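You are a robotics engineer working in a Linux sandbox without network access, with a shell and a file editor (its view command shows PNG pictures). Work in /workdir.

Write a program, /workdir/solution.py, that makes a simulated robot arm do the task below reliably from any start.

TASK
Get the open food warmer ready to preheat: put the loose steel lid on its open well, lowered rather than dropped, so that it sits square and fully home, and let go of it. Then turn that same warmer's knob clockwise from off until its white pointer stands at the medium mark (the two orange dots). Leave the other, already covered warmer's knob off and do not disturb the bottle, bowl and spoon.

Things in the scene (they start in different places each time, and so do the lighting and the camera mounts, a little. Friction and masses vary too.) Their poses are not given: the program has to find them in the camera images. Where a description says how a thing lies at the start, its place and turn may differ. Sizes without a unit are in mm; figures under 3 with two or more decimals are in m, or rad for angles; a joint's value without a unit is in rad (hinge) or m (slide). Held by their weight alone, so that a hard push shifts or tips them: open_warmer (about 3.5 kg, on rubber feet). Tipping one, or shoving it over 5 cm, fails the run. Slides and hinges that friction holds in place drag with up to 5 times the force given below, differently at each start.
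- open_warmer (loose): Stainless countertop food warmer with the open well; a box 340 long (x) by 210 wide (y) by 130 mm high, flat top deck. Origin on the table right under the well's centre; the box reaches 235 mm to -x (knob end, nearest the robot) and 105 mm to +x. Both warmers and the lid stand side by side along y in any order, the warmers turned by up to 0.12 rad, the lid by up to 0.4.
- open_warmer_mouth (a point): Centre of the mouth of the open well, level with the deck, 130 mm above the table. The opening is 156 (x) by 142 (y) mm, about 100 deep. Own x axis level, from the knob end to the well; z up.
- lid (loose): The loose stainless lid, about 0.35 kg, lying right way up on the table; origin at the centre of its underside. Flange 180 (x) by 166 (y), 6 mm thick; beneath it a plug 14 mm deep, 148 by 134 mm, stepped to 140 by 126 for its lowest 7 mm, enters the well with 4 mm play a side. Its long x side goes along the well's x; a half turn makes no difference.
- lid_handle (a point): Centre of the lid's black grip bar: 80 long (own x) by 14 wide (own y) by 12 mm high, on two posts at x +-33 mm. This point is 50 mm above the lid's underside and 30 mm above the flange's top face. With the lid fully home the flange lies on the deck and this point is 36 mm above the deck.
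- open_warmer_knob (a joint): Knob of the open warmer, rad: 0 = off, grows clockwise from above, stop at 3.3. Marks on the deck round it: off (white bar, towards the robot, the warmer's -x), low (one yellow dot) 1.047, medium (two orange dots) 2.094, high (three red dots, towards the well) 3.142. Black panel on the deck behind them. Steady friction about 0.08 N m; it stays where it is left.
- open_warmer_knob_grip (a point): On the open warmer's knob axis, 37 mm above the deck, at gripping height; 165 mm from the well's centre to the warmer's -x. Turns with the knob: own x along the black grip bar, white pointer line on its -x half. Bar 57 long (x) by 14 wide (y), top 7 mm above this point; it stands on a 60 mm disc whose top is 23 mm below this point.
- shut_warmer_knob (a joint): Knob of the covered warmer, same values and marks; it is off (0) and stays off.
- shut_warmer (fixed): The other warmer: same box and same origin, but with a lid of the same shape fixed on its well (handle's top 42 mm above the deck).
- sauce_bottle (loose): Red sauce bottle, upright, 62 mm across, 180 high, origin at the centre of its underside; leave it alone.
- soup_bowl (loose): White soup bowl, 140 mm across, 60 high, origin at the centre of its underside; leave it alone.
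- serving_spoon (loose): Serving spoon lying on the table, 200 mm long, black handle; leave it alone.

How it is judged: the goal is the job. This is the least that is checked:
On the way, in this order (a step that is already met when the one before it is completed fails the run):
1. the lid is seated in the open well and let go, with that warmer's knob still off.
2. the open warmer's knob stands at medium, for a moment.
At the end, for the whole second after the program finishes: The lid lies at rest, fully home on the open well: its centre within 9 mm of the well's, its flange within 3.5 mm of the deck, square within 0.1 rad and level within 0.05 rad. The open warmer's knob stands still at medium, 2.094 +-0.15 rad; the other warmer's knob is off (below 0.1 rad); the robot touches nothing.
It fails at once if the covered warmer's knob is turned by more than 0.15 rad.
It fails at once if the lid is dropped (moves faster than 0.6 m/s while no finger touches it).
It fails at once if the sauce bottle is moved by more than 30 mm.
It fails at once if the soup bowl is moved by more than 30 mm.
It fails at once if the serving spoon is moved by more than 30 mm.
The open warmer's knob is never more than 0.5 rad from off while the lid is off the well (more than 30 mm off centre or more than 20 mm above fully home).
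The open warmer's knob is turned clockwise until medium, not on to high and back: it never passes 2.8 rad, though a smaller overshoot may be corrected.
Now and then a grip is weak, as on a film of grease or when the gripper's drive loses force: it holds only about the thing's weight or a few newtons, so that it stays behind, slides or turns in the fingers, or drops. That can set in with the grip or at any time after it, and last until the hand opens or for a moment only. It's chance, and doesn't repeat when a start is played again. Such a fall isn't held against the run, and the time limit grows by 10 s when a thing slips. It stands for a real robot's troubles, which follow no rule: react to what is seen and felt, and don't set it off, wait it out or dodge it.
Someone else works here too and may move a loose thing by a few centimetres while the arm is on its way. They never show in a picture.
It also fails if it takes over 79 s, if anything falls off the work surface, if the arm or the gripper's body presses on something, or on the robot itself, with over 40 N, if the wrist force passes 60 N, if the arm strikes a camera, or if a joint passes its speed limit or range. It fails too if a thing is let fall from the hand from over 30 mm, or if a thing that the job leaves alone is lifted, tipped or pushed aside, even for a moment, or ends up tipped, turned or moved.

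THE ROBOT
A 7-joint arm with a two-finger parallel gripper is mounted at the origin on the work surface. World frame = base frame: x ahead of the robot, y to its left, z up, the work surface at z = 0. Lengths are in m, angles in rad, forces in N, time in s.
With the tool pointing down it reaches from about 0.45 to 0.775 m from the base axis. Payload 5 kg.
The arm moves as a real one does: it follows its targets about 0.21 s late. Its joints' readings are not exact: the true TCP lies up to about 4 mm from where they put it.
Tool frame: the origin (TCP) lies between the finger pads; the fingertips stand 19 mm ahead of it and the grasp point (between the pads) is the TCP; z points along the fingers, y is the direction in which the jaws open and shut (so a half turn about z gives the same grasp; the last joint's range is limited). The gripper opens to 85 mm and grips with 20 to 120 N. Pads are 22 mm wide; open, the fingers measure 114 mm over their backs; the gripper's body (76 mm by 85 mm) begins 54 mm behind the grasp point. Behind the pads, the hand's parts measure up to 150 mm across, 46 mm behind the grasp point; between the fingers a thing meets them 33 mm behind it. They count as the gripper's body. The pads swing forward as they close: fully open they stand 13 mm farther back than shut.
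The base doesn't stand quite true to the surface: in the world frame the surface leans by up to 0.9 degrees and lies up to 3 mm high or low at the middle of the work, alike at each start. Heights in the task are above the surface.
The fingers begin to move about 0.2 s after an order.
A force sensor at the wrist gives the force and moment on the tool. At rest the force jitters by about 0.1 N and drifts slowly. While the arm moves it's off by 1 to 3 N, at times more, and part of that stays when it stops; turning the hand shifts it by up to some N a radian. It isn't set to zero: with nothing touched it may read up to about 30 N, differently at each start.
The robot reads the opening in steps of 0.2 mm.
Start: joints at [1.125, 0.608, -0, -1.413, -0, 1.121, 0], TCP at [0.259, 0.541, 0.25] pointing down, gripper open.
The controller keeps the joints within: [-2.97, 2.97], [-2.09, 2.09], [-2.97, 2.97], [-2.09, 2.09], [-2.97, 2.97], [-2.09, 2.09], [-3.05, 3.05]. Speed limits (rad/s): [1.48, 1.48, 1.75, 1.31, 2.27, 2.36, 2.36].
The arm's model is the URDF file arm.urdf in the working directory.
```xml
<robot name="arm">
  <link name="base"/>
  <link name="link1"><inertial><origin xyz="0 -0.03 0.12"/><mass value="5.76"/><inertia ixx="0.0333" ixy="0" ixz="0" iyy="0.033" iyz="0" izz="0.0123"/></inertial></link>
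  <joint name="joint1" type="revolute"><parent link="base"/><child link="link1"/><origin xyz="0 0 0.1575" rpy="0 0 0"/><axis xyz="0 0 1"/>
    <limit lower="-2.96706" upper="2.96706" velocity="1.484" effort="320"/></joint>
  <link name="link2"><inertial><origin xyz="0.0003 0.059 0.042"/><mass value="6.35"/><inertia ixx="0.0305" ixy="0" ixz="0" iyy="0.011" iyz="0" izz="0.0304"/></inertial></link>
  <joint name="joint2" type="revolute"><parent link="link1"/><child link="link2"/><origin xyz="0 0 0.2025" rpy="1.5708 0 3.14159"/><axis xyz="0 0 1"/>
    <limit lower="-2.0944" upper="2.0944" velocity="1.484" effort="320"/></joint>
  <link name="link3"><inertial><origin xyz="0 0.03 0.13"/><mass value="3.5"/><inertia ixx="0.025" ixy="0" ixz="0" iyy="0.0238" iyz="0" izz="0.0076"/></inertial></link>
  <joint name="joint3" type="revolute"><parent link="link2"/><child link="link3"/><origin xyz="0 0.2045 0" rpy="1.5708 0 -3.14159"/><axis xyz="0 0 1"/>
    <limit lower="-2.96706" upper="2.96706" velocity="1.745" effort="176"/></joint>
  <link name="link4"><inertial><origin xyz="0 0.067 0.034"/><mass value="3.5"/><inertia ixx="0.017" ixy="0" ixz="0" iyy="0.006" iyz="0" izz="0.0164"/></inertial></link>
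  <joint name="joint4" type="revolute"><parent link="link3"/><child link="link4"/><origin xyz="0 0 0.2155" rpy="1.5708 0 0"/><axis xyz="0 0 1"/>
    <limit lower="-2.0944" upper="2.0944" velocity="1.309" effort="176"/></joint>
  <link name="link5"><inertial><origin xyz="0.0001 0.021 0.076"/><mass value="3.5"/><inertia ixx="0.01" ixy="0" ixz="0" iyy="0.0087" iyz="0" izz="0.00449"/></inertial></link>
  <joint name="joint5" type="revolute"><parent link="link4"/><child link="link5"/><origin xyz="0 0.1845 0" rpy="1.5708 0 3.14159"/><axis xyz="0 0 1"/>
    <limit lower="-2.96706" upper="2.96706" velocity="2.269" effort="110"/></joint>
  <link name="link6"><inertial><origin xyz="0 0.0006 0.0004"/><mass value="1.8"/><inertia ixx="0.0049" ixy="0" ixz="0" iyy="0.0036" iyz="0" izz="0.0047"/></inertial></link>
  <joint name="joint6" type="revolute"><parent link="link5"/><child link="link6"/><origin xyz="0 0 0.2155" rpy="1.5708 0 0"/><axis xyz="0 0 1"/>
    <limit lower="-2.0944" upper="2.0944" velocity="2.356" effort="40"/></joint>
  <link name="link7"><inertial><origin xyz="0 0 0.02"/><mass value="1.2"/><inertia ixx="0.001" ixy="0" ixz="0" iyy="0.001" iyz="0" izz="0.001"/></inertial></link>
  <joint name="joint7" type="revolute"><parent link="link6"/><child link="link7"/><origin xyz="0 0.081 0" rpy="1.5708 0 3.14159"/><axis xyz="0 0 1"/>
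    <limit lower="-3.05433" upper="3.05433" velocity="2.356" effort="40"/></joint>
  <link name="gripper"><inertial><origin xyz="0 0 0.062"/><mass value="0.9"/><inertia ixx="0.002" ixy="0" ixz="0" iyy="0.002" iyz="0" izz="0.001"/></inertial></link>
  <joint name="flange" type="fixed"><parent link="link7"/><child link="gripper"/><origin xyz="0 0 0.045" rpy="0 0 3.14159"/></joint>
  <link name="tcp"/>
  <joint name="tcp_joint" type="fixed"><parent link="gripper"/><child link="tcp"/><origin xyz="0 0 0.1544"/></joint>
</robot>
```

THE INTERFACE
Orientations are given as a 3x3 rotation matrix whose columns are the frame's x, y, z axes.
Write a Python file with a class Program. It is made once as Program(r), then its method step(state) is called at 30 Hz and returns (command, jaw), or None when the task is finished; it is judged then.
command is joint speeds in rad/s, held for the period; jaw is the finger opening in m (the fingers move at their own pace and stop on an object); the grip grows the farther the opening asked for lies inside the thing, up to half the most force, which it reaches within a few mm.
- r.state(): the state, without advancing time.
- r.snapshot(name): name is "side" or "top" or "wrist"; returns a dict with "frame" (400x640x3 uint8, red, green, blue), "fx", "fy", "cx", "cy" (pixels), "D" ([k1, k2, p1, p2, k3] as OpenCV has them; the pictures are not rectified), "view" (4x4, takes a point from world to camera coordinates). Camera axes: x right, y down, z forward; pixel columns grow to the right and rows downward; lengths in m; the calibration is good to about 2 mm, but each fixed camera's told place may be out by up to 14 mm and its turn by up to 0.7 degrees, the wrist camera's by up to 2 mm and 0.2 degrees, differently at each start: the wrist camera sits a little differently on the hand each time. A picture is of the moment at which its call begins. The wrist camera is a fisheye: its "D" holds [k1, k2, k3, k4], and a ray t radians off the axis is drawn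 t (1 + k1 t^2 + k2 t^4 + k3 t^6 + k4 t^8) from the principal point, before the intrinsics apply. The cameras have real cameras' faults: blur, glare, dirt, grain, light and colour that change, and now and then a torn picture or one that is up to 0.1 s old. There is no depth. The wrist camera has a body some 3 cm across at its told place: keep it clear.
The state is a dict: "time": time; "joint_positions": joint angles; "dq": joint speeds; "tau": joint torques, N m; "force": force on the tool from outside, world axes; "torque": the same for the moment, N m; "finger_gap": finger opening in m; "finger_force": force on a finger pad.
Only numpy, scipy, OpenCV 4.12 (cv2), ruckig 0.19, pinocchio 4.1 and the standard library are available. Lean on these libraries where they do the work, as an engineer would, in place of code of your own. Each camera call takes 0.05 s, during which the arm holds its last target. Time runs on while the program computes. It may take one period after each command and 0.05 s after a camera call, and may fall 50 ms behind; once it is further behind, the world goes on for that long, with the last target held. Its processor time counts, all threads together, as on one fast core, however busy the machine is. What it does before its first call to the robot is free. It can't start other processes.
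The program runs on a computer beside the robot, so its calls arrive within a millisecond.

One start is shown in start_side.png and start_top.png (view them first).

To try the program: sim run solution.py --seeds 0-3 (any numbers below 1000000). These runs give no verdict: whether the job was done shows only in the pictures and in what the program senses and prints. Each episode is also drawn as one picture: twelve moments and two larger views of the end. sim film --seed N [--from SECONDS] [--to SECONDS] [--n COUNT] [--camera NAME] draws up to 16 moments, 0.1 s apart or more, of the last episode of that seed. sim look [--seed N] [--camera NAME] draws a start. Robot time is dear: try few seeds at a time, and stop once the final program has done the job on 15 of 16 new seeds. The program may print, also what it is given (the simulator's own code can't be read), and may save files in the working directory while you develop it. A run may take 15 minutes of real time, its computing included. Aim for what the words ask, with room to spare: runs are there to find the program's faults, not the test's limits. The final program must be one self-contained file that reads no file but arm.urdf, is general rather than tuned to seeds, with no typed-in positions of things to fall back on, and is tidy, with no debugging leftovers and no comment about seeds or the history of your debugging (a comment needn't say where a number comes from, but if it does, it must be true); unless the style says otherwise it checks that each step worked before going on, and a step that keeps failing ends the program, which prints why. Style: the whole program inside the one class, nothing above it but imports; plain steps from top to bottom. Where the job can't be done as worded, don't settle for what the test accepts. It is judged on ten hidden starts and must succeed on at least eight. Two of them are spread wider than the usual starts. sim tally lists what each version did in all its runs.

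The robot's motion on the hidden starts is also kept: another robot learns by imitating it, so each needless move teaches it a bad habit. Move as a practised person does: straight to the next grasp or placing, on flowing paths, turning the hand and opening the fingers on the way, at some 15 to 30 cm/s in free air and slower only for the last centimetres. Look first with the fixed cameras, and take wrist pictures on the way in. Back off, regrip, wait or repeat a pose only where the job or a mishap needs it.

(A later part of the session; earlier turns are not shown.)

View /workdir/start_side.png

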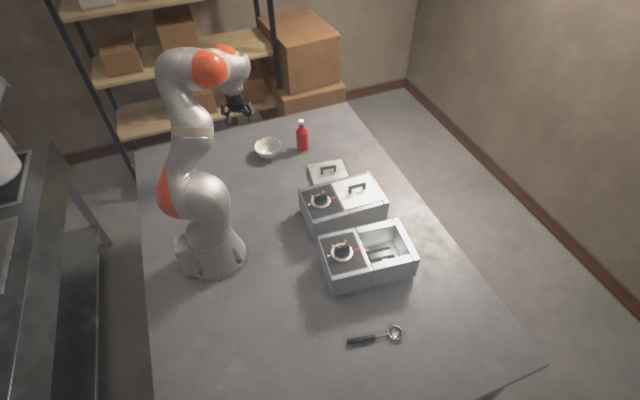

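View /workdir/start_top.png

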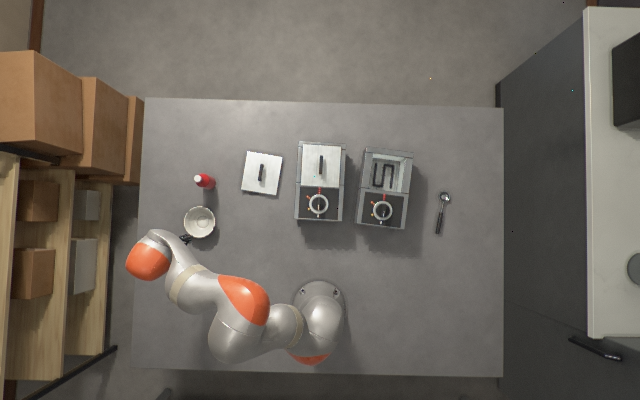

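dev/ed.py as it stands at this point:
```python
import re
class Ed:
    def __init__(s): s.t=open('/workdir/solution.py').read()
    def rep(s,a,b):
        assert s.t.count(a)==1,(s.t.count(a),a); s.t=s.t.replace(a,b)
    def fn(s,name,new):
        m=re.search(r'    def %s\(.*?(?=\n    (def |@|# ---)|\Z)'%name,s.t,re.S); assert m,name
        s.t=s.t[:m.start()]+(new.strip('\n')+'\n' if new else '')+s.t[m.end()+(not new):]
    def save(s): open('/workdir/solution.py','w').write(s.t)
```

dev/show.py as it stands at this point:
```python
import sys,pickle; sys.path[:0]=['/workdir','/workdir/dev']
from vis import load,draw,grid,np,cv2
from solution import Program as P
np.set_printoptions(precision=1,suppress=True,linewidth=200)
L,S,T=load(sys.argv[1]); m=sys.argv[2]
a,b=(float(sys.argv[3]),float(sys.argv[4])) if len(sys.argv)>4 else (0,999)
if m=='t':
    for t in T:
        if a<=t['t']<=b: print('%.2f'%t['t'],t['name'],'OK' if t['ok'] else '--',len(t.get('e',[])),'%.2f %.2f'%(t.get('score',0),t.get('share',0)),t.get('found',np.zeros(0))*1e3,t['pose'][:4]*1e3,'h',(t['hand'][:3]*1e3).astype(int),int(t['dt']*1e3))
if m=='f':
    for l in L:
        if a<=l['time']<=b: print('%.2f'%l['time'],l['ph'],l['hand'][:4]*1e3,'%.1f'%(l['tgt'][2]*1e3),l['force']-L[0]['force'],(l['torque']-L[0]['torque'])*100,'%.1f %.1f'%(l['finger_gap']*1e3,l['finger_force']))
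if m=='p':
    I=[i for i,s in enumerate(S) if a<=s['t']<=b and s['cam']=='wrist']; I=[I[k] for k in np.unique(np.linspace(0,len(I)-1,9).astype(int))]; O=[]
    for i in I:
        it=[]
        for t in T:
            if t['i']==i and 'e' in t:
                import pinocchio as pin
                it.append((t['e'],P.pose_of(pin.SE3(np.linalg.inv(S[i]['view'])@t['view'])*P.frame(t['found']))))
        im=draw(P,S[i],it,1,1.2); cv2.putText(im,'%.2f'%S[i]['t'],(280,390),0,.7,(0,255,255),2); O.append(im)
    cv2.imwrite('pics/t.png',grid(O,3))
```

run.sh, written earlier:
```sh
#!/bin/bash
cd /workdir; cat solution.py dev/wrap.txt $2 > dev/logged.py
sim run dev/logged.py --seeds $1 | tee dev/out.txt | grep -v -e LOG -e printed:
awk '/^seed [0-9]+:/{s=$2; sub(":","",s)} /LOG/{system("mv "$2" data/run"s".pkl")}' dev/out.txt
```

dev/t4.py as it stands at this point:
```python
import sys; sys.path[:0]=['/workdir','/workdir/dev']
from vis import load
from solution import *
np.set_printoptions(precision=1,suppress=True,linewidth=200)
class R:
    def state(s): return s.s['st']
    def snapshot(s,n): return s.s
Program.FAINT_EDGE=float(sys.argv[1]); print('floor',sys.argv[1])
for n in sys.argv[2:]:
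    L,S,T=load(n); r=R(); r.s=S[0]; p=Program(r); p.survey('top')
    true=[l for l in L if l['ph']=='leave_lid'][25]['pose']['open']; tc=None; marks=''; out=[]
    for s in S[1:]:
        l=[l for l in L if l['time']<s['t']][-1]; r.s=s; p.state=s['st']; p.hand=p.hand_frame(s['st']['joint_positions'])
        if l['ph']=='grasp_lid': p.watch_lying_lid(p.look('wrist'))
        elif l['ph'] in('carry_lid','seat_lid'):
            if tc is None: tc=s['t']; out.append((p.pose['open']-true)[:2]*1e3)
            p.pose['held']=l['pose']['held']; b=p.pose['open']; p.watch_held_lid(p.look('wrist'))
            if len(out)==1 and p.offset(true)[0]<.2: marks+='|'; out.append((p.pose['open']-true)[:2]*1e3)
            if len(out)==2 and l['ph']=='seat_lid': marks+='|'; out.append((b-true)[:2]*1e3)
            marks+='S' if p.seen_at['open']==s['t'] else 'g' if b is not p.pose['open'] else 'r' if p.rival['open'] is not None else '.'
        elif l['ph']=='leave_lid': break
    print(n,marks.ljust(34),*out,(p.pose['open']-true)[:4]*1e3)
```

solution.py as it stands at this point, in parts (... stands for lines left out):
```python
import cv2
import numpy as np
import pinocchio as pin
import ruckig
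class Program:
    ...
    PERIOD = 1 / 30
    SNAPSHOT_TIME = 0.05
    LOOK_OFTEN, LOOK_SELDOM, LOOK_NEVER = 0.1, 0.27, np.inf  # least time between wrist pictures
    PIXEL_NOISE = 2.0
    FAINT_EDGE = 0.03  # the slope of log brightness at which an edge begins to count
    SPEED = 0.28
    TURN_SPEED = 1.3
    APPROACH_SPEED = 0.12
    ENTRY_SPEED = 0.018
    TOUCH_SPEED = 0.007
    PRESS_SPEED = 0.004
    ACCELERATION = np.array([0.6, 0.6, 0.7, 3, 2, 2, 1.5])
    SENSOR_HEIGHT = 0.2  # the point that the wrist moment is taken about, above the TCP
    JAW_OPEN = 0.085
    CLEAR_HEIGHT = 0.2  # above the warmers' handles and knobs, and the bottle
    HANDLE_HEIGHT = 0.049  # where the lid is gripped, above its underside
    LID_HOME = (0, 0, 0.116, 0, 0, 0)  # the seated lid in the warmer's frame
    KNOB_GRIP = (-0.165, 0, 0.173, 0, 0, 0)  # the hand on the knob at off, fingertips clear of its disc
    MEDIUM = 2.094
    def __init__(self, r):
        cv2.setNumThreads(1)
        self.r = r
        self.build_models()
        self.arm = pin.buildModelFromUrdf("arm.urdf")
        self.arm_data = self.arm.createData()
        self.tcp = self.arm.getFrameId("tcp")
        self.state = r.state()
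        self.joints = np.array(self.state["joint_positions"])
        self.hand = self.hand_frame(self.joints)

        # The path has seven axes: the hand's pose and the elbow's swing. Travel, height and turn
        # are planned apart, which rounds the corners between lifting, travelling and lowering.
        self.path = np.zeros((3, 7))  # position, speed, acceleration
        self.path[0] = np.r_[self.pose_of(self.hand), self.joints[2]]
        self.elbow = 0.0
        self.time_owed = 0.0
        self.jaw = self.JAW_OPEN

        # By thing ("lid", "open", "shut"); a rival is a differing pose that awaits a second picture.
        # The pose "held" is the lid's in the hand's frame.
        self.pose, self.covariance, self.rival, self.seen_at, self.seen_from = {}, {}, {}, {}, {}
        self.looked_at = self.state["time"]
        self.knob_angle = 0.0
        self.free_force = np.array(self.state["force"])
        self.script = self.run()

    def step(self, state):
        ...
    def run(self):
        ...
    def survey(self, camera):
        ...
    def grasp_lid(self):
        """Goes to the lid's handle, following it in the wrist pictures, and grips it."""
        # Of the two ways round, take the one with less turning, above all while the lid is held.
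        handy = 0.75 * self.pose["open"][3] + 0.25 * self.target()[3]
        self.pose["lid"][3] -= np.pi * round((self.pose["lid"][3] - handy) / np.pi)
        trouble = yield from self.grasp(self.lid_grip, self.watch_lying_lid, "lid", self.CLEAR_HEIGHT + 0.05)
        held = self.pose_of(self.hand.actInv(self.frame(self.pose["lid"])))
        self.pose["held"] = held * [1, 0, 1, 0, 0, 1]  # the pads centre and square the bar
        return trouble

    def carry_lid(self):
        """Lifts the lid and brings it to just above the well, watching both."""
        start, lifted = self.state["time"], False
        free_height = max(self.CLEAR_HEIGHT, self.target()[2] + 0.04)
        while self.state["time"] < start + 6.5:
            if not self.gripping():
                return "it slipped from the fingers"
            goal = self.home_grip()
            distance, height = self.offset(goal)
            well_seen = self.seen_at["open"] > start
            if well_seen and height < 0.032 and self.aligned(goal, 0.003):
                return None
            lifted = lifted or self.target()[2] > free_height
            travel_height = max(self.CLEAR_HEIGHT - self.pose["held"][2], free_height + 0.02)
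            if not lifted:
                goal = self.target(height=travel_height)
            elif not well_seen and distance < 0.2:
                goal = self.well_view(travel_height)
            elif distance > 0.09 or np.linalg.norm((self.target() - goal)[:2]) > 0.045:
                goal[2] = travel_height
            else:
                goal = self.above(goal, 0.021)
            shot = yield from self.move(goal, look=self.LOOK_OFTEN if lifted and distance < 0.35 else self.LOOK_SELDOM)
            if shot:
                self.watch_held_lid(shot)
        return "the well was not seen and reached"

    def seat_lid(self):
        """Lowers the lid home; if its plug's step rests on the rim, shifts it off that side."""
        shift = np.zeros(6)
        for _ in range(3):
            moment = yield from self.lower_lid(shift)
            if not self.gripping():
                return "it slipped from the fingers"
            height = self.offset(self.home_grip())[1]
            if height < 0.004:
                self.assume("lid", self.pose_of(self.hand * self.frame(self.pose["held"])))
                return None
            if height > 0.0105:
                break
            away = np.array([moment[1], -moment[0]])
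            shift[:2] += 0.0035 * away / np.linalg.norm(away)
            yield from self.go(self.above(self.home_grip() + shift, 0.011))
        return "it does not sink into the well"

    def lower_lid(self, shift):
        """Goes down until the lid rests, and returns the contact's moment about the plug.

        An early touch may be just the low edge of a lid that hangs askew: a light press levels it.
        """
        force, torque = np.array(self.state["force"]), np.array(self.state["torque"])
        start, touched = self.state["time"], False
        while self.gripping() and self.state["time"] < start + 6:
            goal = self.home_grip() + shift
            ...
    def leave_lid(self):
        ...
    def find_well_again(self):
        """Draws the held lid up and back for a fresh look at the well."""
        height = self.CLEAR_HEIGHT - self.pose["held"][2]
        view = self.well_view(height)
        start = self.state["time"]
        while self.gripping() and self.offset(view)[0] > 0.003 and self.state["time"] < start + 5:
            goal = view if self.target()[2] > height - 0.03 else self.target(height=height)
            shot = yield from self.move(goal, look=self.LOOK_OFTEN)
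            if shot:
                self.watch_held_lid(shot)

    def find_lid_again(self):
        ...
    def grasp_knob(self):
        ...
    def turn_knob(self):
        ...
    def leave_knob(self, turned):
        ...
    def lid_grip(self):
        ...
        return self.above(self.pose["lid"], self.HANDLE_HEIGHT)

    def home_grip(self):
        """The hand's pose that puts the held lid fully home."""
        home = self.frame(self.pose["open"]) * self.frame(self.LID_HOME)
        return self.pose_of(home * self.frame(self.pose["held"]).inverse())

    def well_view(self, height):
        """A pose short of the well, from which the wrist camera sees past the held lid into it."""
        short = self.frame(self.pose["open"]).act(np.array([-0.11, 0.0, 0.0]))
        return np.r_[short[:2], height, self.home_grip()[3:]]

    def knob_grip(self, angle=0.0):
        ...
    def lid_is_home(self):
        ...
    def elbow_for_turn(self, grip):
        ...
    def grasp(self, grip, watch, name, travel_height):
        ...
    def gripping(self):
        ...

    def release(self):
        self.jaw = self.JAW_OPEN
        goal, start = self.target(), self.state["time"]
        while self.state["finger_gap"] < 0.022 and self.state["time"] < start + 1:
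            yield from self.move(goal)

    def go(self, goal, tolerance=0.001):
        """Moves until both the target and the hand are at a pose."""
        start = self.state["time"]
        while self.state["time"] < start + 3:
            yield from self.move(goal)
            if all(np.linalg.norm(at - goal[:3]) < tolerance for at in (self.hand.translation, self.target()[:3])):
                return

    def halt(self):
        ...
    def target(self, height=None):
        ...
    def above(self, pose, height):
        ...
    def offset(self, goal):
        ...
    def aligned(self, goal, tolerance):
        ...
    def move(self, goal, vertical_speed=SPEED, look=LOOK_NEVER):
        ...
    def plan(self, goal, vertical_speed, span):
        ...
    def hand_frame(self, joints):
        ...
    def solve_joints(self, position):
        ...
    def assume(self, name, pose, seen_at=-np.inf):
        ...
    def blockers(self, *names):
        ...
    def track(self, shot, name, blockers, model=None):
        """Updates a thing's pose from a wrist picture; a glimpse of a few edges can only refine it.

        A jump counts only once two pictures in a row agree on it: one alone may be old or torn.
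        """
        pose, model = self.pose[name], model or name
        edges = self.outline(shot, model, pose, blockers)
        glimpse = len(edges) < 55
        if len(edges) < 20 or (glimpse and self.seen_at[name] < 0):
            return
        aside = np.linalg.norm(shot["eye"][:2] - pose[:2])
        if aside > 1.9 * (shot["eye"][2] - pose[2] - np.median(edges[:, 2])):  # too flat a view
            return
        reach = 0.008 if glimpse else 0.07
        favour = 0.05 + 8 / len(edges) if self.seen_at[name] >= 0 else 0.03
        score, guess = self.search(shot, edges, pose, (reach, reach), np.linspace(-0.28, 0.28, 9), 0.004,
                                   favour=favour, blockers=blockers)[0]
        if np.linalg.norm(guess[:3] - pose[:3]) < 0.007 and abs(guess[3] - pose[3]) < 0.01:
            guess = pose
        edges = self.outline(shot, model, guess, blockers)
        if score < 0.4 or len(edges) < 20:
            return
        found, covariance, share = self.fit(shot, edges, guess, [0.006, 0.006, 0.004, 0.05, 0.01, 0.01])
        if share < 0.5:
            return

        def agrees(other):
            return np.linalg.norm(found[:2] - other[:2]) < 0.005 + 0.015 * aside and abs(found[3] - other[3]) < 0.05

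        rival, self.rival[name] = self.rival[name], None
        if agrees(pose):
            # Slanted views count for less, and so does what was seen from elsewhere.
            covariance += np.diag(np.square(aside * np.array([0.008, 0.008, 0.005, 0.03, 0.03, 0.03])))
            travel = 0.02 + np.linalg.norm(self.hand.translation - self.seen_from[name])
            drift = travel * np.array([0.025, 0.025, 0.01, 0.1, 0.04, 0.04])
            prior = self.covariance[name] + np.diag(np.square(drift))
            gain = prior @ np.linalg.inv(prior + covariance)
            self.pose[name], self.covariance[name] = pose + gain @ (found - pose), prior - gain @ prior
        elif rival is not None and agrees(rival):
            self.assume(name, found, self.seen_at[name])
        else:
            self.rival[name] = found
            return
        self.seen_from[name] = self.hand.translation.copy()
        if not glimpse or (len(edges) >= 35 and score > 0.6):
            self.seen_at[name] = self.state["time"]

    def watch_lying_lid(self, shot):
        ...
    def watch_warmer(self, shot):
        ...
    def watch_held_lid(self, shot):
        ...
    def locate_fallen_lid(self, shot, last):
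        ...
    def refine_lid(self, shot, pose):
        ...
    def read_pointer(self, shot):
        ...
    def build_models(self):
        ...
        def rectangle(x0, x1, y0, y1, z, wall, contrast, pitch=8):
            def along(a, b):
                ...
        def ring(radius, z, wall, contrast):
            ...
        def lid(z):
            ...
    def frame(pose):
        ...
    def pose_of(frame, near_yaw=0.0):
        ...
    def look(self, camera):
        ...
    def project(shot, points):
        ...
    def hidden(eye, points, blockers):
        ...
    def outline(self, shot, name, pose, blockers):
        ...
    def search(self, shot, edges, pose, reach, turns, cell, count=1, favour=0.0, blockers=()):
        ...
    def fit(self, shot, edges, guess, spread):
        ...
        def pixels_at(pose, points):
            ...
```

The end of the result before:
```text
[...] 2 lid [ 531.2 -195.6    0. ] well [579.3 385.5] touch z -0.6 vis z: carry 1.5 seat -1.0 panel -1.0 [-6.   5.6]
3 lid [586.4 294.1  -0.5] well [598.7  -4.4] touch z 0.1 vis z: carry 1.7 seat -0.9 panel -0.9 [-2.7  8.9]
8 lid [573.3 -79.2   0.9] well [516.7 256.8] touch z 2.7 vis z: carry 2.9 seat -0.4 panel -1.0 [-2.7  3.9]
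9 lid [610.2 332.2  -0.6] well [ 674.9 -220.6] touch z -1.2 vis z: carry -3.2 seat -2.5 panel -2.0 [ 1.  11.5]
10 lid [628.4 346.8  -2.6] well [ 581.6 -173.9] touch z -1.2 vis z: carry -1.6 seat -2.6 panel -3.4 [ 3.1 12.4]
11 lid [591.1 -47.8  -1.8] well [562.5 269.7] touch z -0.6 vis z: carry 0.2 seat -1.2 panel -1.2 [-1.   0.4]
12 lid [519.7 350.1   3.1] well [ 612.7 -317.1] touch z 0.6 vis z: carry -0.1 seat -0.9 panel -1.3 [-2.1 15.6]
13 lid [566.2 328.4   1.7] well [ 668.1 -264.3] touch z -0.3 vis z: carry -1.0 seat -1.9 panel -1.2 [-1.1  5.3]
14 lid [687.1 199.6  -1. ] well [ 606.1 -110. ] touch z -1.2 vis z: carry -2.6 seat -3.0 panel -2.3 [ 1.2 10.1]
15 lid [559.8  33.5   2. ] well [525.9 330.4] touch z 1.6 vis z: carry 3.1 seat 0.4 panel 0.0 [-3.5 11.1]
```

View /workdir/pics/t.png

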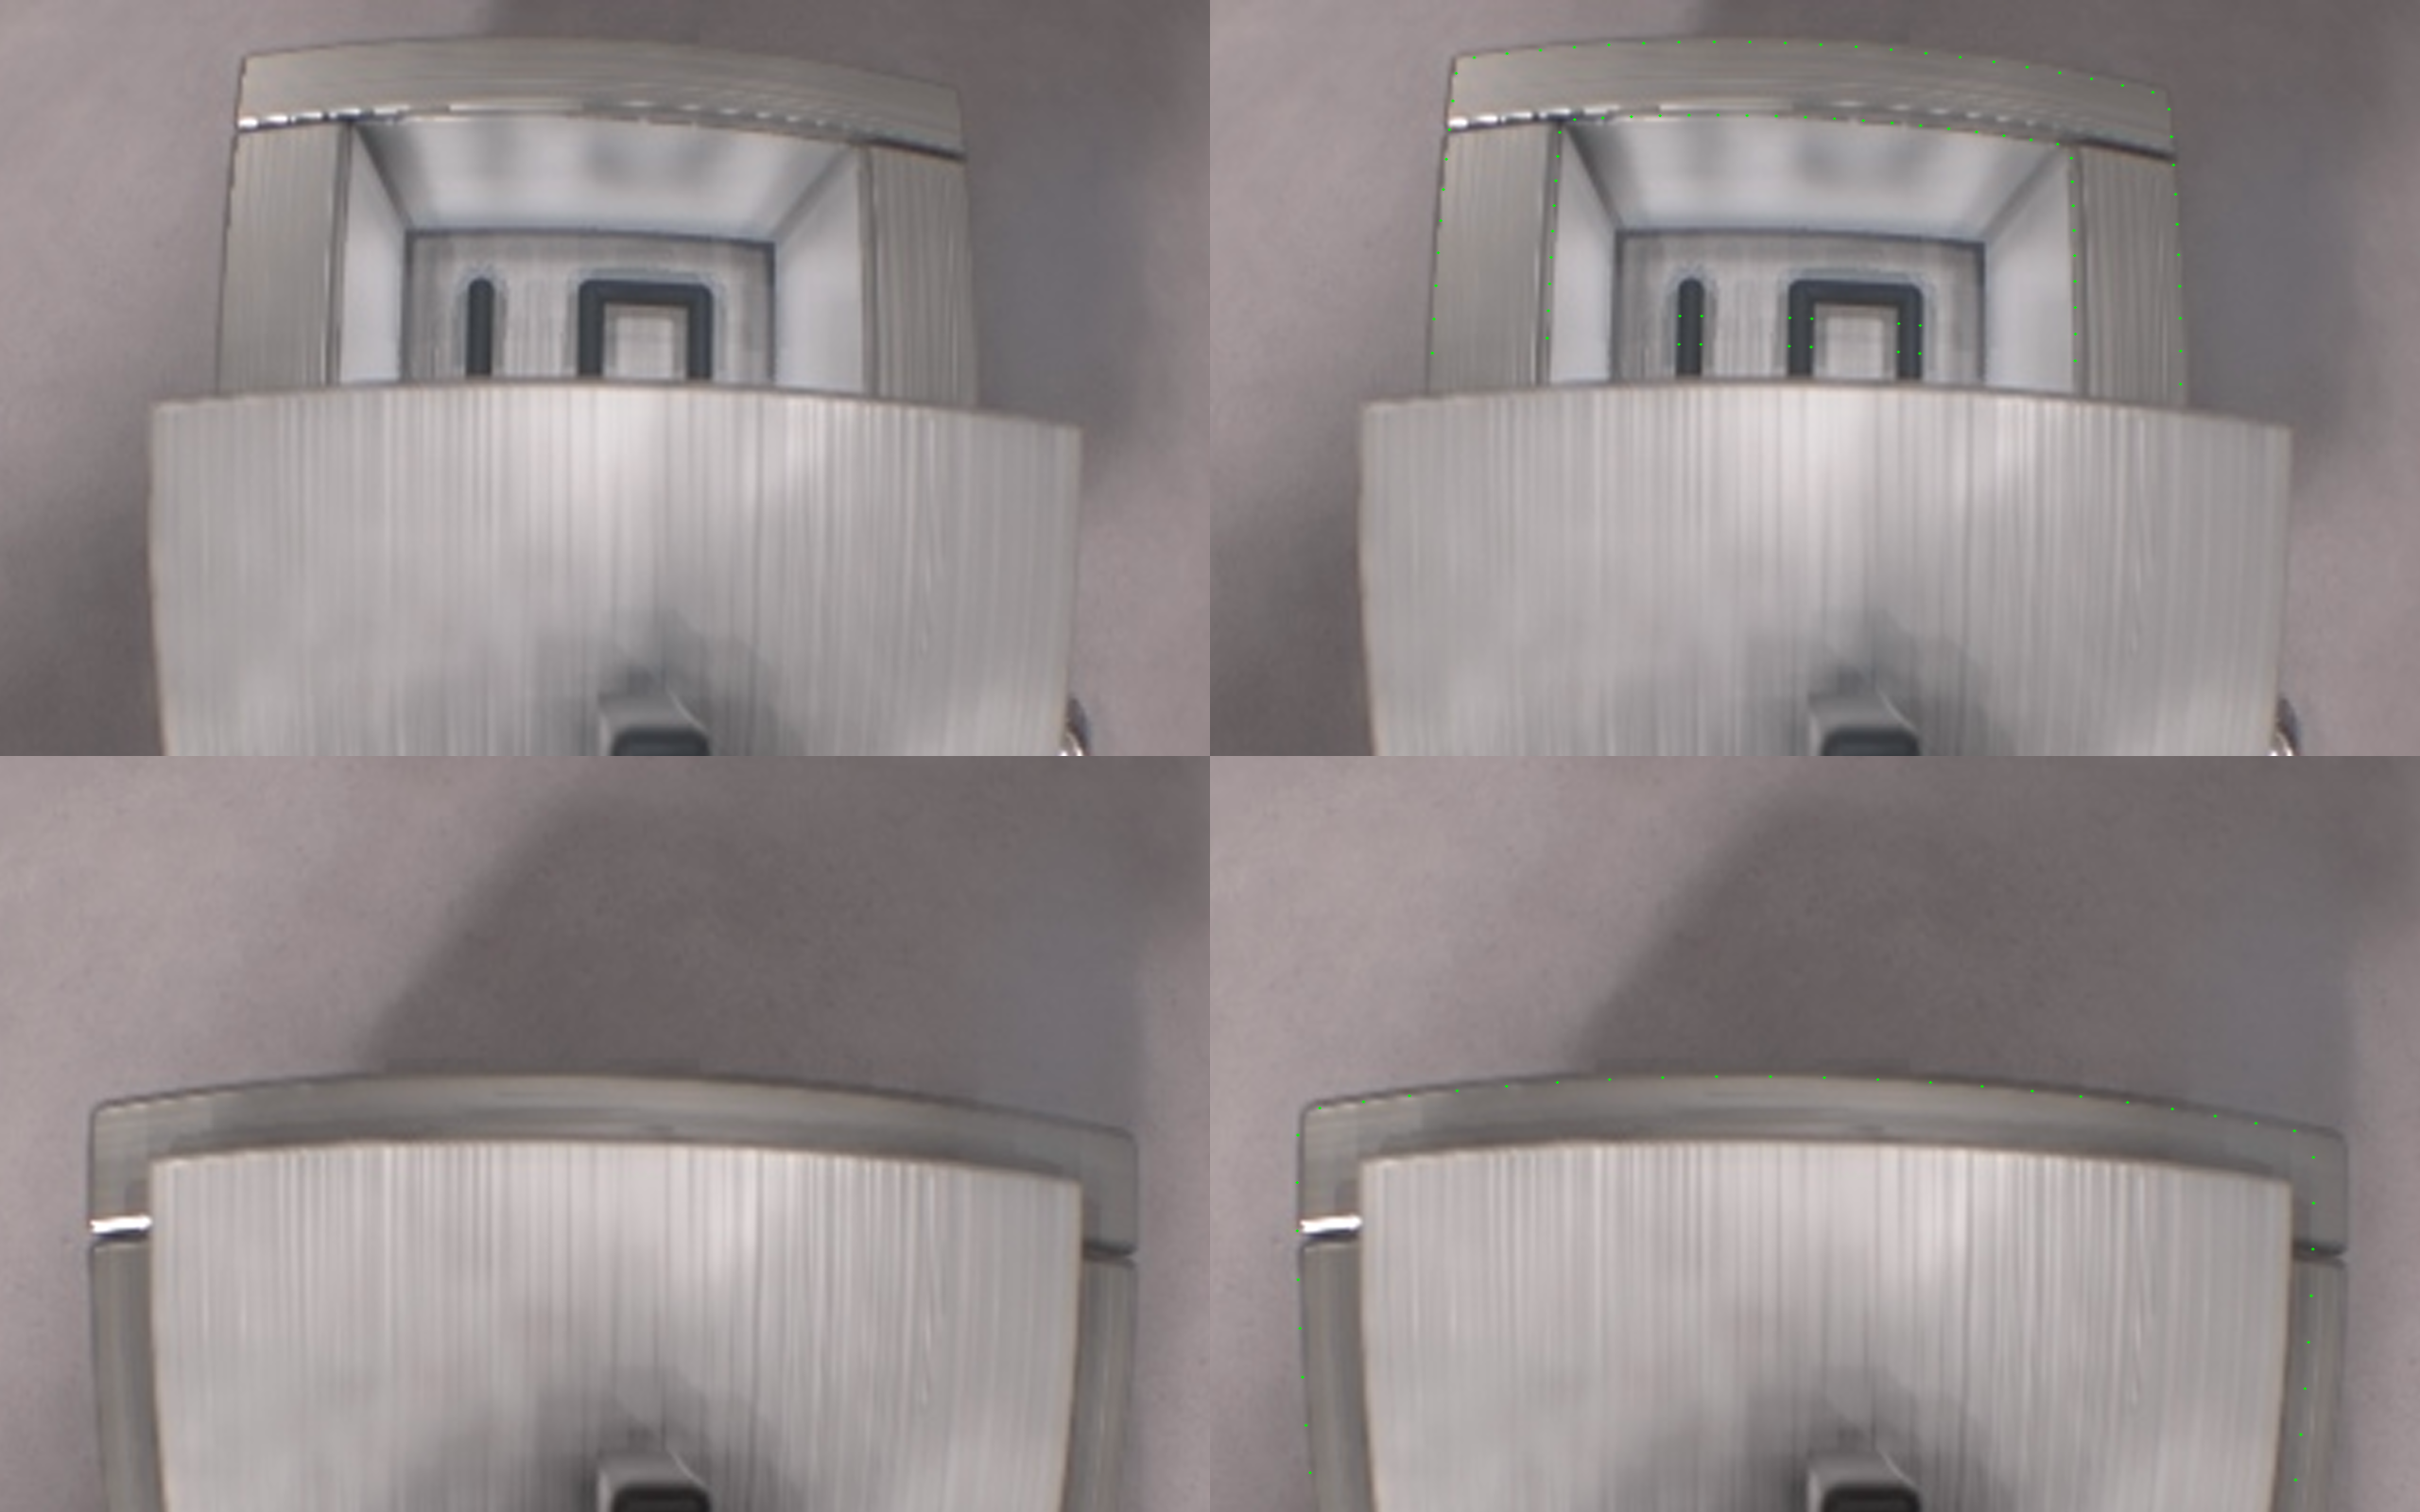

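```bash
cd /workdir; cat > dev/e8.py <<'E'
from ed import Ed
e=Ed()
e.rep("        self.knob_angle = 0.0\n","        self.table_height = 0.0\n        self.knob_angle = 0.0\n")
e.rep('''        held = self.pose_of(self.hand.actInv(''','''        if not trouble and abs(self.pose["lid"][2]) < 0.008:
            self.table_height = self.pose["lid"][2]
        held = self.pose_of(self.hand.actInv(''')
e.rep('''        found, covariance, share = self.fit(shot, edges, guess, [0.006, 0.006, 0.004, 0.05, 0.01, 0.01])
''','''        spread = [0.006, 0.006, 0.004, 0.05, 0.01, 0.01]
        if model == "open":  # bare steel shows its distance poorly, but it stands on the table the lid lay on
            guess, spread[2] = np.r_[guess[:2], self.table_height, guess[3:]], 0.0006
        found, covariance, share = self.fit(shot, edges, guess, spread)
''')
e.fn('seat_lid','''
    def seat_lid(self):
        """Lowers the lid home; if its plug's step rests on the rim, shifts it off that side.

        Where shifting changes nothing, the look after letting go decides whether it is home.
        """
        shift = np.zeros(6)
        for shifts_left in (2, 1, 0):
            moment = yield from self.lower_lid(shift)
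            if not self.gripping():
                return "it slipped from the fingers"
            height = self.offset(self.home_grip())[1]
            if height > 0.0105:
                return "it does not sink into the well"
            if height < 0.004 or not shifts_left:
                break
            away = np.array([moment[1], -moment[0]])
            shift[:2] += 0.0035 * away / np.linalg.norm(away)
            yield from self.go(self.above(self.home_grip() + shift, 0.011), 0.0015)
        self.assume("lid", self.pose_of(self.hand * self.frame(self.pose["held"])))
        return None
''')
e.rep("self.well_view(travel_height)","self.well_view(0.07, travel_height)"); e.rep("self.well_view(height)","self.well_view(0.11, height)")
e.rep("def well_view(self, height)","def well_view(self, distance, height)"); e.rep("[-0.11, 0.0, 0.0]","[-distance, 0.0, 0.0]")
e.rep("glimpse = len(edges) < 55","glimpse = len(edges) < 52")
e.rep("def go(self, goal, tolerance=0.001)","def go(self, goal, tolerance)")
e.save()
E
python3 dev/e8.py; python3 - <<'E'
s=open('dev/t4.py').read()
s=s.replace("true=[l for l in L if l['ph']=='leave_lid'][25]['pose']['open'];","ll=[l for l in L if l['ph']=='leave_lid']; true=ll[25]['pose']['open'].copy() if ll else np.array([.5405,-.3725,.0002,.072,0,0])\n    if ll: true[2]=ll[3]['hand'][2]+ll[3]['pose']['held'][2]-.116\n   ")
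s=s.replace("if tc is None: tc=s['t'];","if tc is None: tc=s['t']; p.table_height=p.pose['lid'][2];")
open('dev/t4.py','w').write(s)
E
OPENBLAS_NUM_THREADS=1 python3 dev/t4.py 0.03 103 0 2 3 9 11 12 13 14 15; dev/run.sh 103; python3 dev/show.py 103 t 8.5 13
```

```text
floor 0.03
103 .........|......rSSSSSSggg|gggggg  [ 2.5 -0.3] [ 2.5 -0.3] [-0.3  1.1] [-0.1  0.3 -2.  -0.4]
0 ......SSSSS|Sgg....|....SSSSSSgg..ggSgSS [-5.2 -1.8] [-1.8 -4.9] [-1.8 -6.2] [ 0.9  0.1 -1.3  0.7]
2 .......SSSS|SSSSg..g|SSSSS         [ 5.5 -2.8] [0.1 1.1] [-1.   2.1] [ -1.    1.   -0.1 -10. ]
3 ...SSS|SSSg..gg|gSSSSS             [-0.8 -4.7] [-0.2 -3.7] [ 0.1 -3.3] [ 0.2 -0.  -1.3 -0.3]
9 ......SSS.S|SSgSSSSSSSgg..|.gSSS   [-3.  -2.6] [-1.6  1.3] [ 1.2 -0.8] [ 1.2 -0.8 -0.2  8.5]
11 ...SSS|SSSg...g|ggggg              [ 2.2 -3.6] [ 0.2 -2.2] [0.5 0.6] [ 0.8  0.3 -2.  -0.6]
12 .......SSSSS|SSSggggS|SSggS        [-2.6 -2.4] [0.2 1.2] [ 0.6 -0.6] [ 0.7 -0.6  1.6 -0.2]
13 ......SSSSS|SSSSggggSS|SSggg       [ 2.1 -5.6] [-0.7 -0.7] [ 0.8 -0.2] [ 0.7 -0.4  1.1  1.9]
14 ........r|SSggSSSSSSSSSggS|SSSSS   [ -0.2 -13.8] [ 1.3 -1.5] [ 0.5 -0.1] [ 0.5  1.2 -0.5 -4.4]
15 ...SSSSSSS|SSS.....|.....SSSSSSgg..ggSSSSS [-2.3  0.6] [-1.2  0.1] [ 0.1 -0.7] [ 0.6  0.5 -0.3 -2.3]
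seed 103: ran (18.03 s, 0.12 s of it while the program computed)
  peaks (forces smoothed over 0.04 s; joint_speed as a share of its limit): {'wrist_N': 8.36, 'joint_speed': 0.59}; upsets: ['lid was moved 18 mm at 2.9 s']
    0.0 grasp_lid; 4.9 carry_lid; 8.7 seat_lid; halt h=3.5 held [ -0.2   0.3 -48.9  -2.6  -0.   -0. ]; halt h=3.0 held [ -0.2   0.3 -48.9  -2.6  -0.   -0. ]; 10.3 leave_lid; home err [-2.2  1.   1.4 -2.7 -5.8  3.5]; 11.7 grasp_knob; 13.2 turn_knob; 15.5 leave_knob; Done: the lid is home and the knob stands at 2.10 rad.
    16.7 ; 
seed 103 drawn, picture: /workdir/pics/film_42_103.png
1 run
8.60 open OK 21 0.58 1.00 [ 540.1 -370.9   -1.9   72.6   -0.3   -0.8] [ 540.2 -370.9   -1.9   72. ] h [ 539 -371  199] 12
8.75 open OK 35 0.52 0.97 [ 540.4 -371.8   -1.8   73.2    0.3   -1.8] [ 540.3 -371.6   -1.9   72.5] h [ 540 -371  188] 11
8.90 open OK 35 0.58 1.00 [ 540.4 -371.7   -1.8   73.3    0.3   -1.9] [ 540.3 -371.7   -1.9   72.8] h [ 540 -371  184] 11
9.05 open OK 35 0.53 1.00 [ 540.4 -372.1   -1.8   73.3    0.5   -2.1] [ 540.3 -371.9   -1.9   72.9] h [ 540 -371  181] 12
9.20 open OK 47 0.54 0.74 [ 540.4 -371.9   -1.8   73.4    0.5   -2.6] [ 540.3 -371.9   -1.8   73.1] h [ 540 -371  178] 12
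9.35 open OK 45 0.51 0.84 [ 540.4 -371.8   -1.8   72.7    0.4   -2.3] [ 540.3 -371.8   -1.8   73. ] h [ 540 -372  176] 16
10.67 lid OK 81 0.74 0.72 [ 539.5 -372.3  115.4   73.8   -3.6   -0.5] [ 539.6 -372.3  115.5   73.4] h [ 540 -372  165] 17
10.67 open OK 45 0.59 0.93 [ 540.4 -372.5   -0.6   73.3    0.7   -2.2] [ 540.5 -372.2   -1.6   72.8] h [ 540 -372  165] 8
10.82 lid OK 81 0.80 0.78 [ 539.6 -372.2  115.3   74.3   -6.3   -0.3] [ 539.6 -372.2  115.4   73.7] h [ 540 -372  166] 12
10.82 open OK 45 0.57 0.89 [ 540.4 -372.6   -0.7   73.3    0.7   -2.7] [ 540.6 -372.3   -1.5   72.7] h [ 540 -372  166] 7
10.97 lid OK 83 0.78 0.75 [ 539.5 -372.2  115.4   74.4   -6.8   -0.5] [ 539.5 -372.2  115.4   73.9] h [ 540 -372  171] 20
10.97 open OK 45 0.55 0.76 [ 540.6 -372.2   -0.9   72.9    0.3   -3.6] [ 540.6 -372.2   -1.4   72.8] h [ 540 -372  171] 11
11.12 lid OK 88 0.79 0.77 [ 539.4 -372.2  115.4   73.9   -7.    -1.3] [ 539.5 -372.2  115.4   73.8] h [ 539 -372  187] 20
11.12 open OK 46 0.63 0.91 [ 540.4 -372.5   -0.7   73.6    0.6   -3.2] [ 540.5 -372.3   -1.3   73.1] h [ 539 -372  187] 7
11.27 lid OK 94 0.82 0.73 [ 539.  -372.1  115.    73.7   -6.1   -0.7] [ 539.1 -372.1  115.3   73.7] h [ 533 -373  206] 17
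11.27 open OK 47 0.70 0.96 [ 539.9 -372.4   -0.9   75.1    0.8   -3. ] [ 540.1 -372.4   -1.2   73.8] h [ 533 -373  206] 11
11.42 lid OK 117 0.86 0.79 [ 538.6 -372.3  116.1   73.9   -7.3    3.5] [ 538.6 -372.3  115.7   73.5] h [ 515 -375  217] 21
11.42 open OK 53 0.71 0.94 [ 538.9 -372.6   -0.8   81.1    1.3   -1.3] [ 539.4 -372.5   -1.1   76.7] h [ 515 -375  217] 12
11.57 lid OK 122 0.87 0.78 [ 538.3 -372.5  115.9   75.    -6.1    3.3] [ 538.3 -372.5  115.8   74.3] h [ 486 -377  220] 22
11.57 open OK 73 0.67 0.88 [ 538.7 -372.7   -1.6   85.4   -0.2   -0.6] [ 538.9 -372.6   -1.3   81.6] h [ 486 -377  220] 11
11.72 lid OK 134 0.87 0.79 [ 537.8 -372.5  115.6   77.2   -3.7    2.9] [ 537.8 -372.6  115.7   76. ] h [ 451 -379  221] 19
11.72 open OK 96 0.64 0.66 [ 540.1 -373.4   -2.1   76.6    1.1    4. ] [ 540.3 -373.3   -1.7   78.7] h [ 451 -379  221] 11
11.87 open OK 104 0.77 0.69 [ 541.4 -373.7   -1.    74.5    1.7    5.1] [ 541.2 -373.5   -1.4   77. ] h [ 417 -381  221] 15
12.02 open OK 142 0.71 0.71 [ 539.7 -374.3   -0.2   69.8    1.5    2. ] [ 539.8 -374.    -1.    73.7] h [ 392 -383  220] 24
12.17 open OK 142 0.79 0.69 [ 542.9 -374.2   -0.3   68.8    2.8    2.6] [ 541.5 -374.    -0.9   72.2] h [ 379 -384  213] 22
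12.32 open OK 137 0.71 0.71 [ 543.2 -373.     0.8   78.1    0.6    0.9] [ 542.3 -373.5   -0.4   74.9] h [ 377 -385  199] 20
12.47 open OK 104 0.68 0.68 [ 541.1 -373.4    1.    76.1    0.4    6.7] [ 541.7 -373.5    0.2   75.5] h [ 376 -385  184] 22
```

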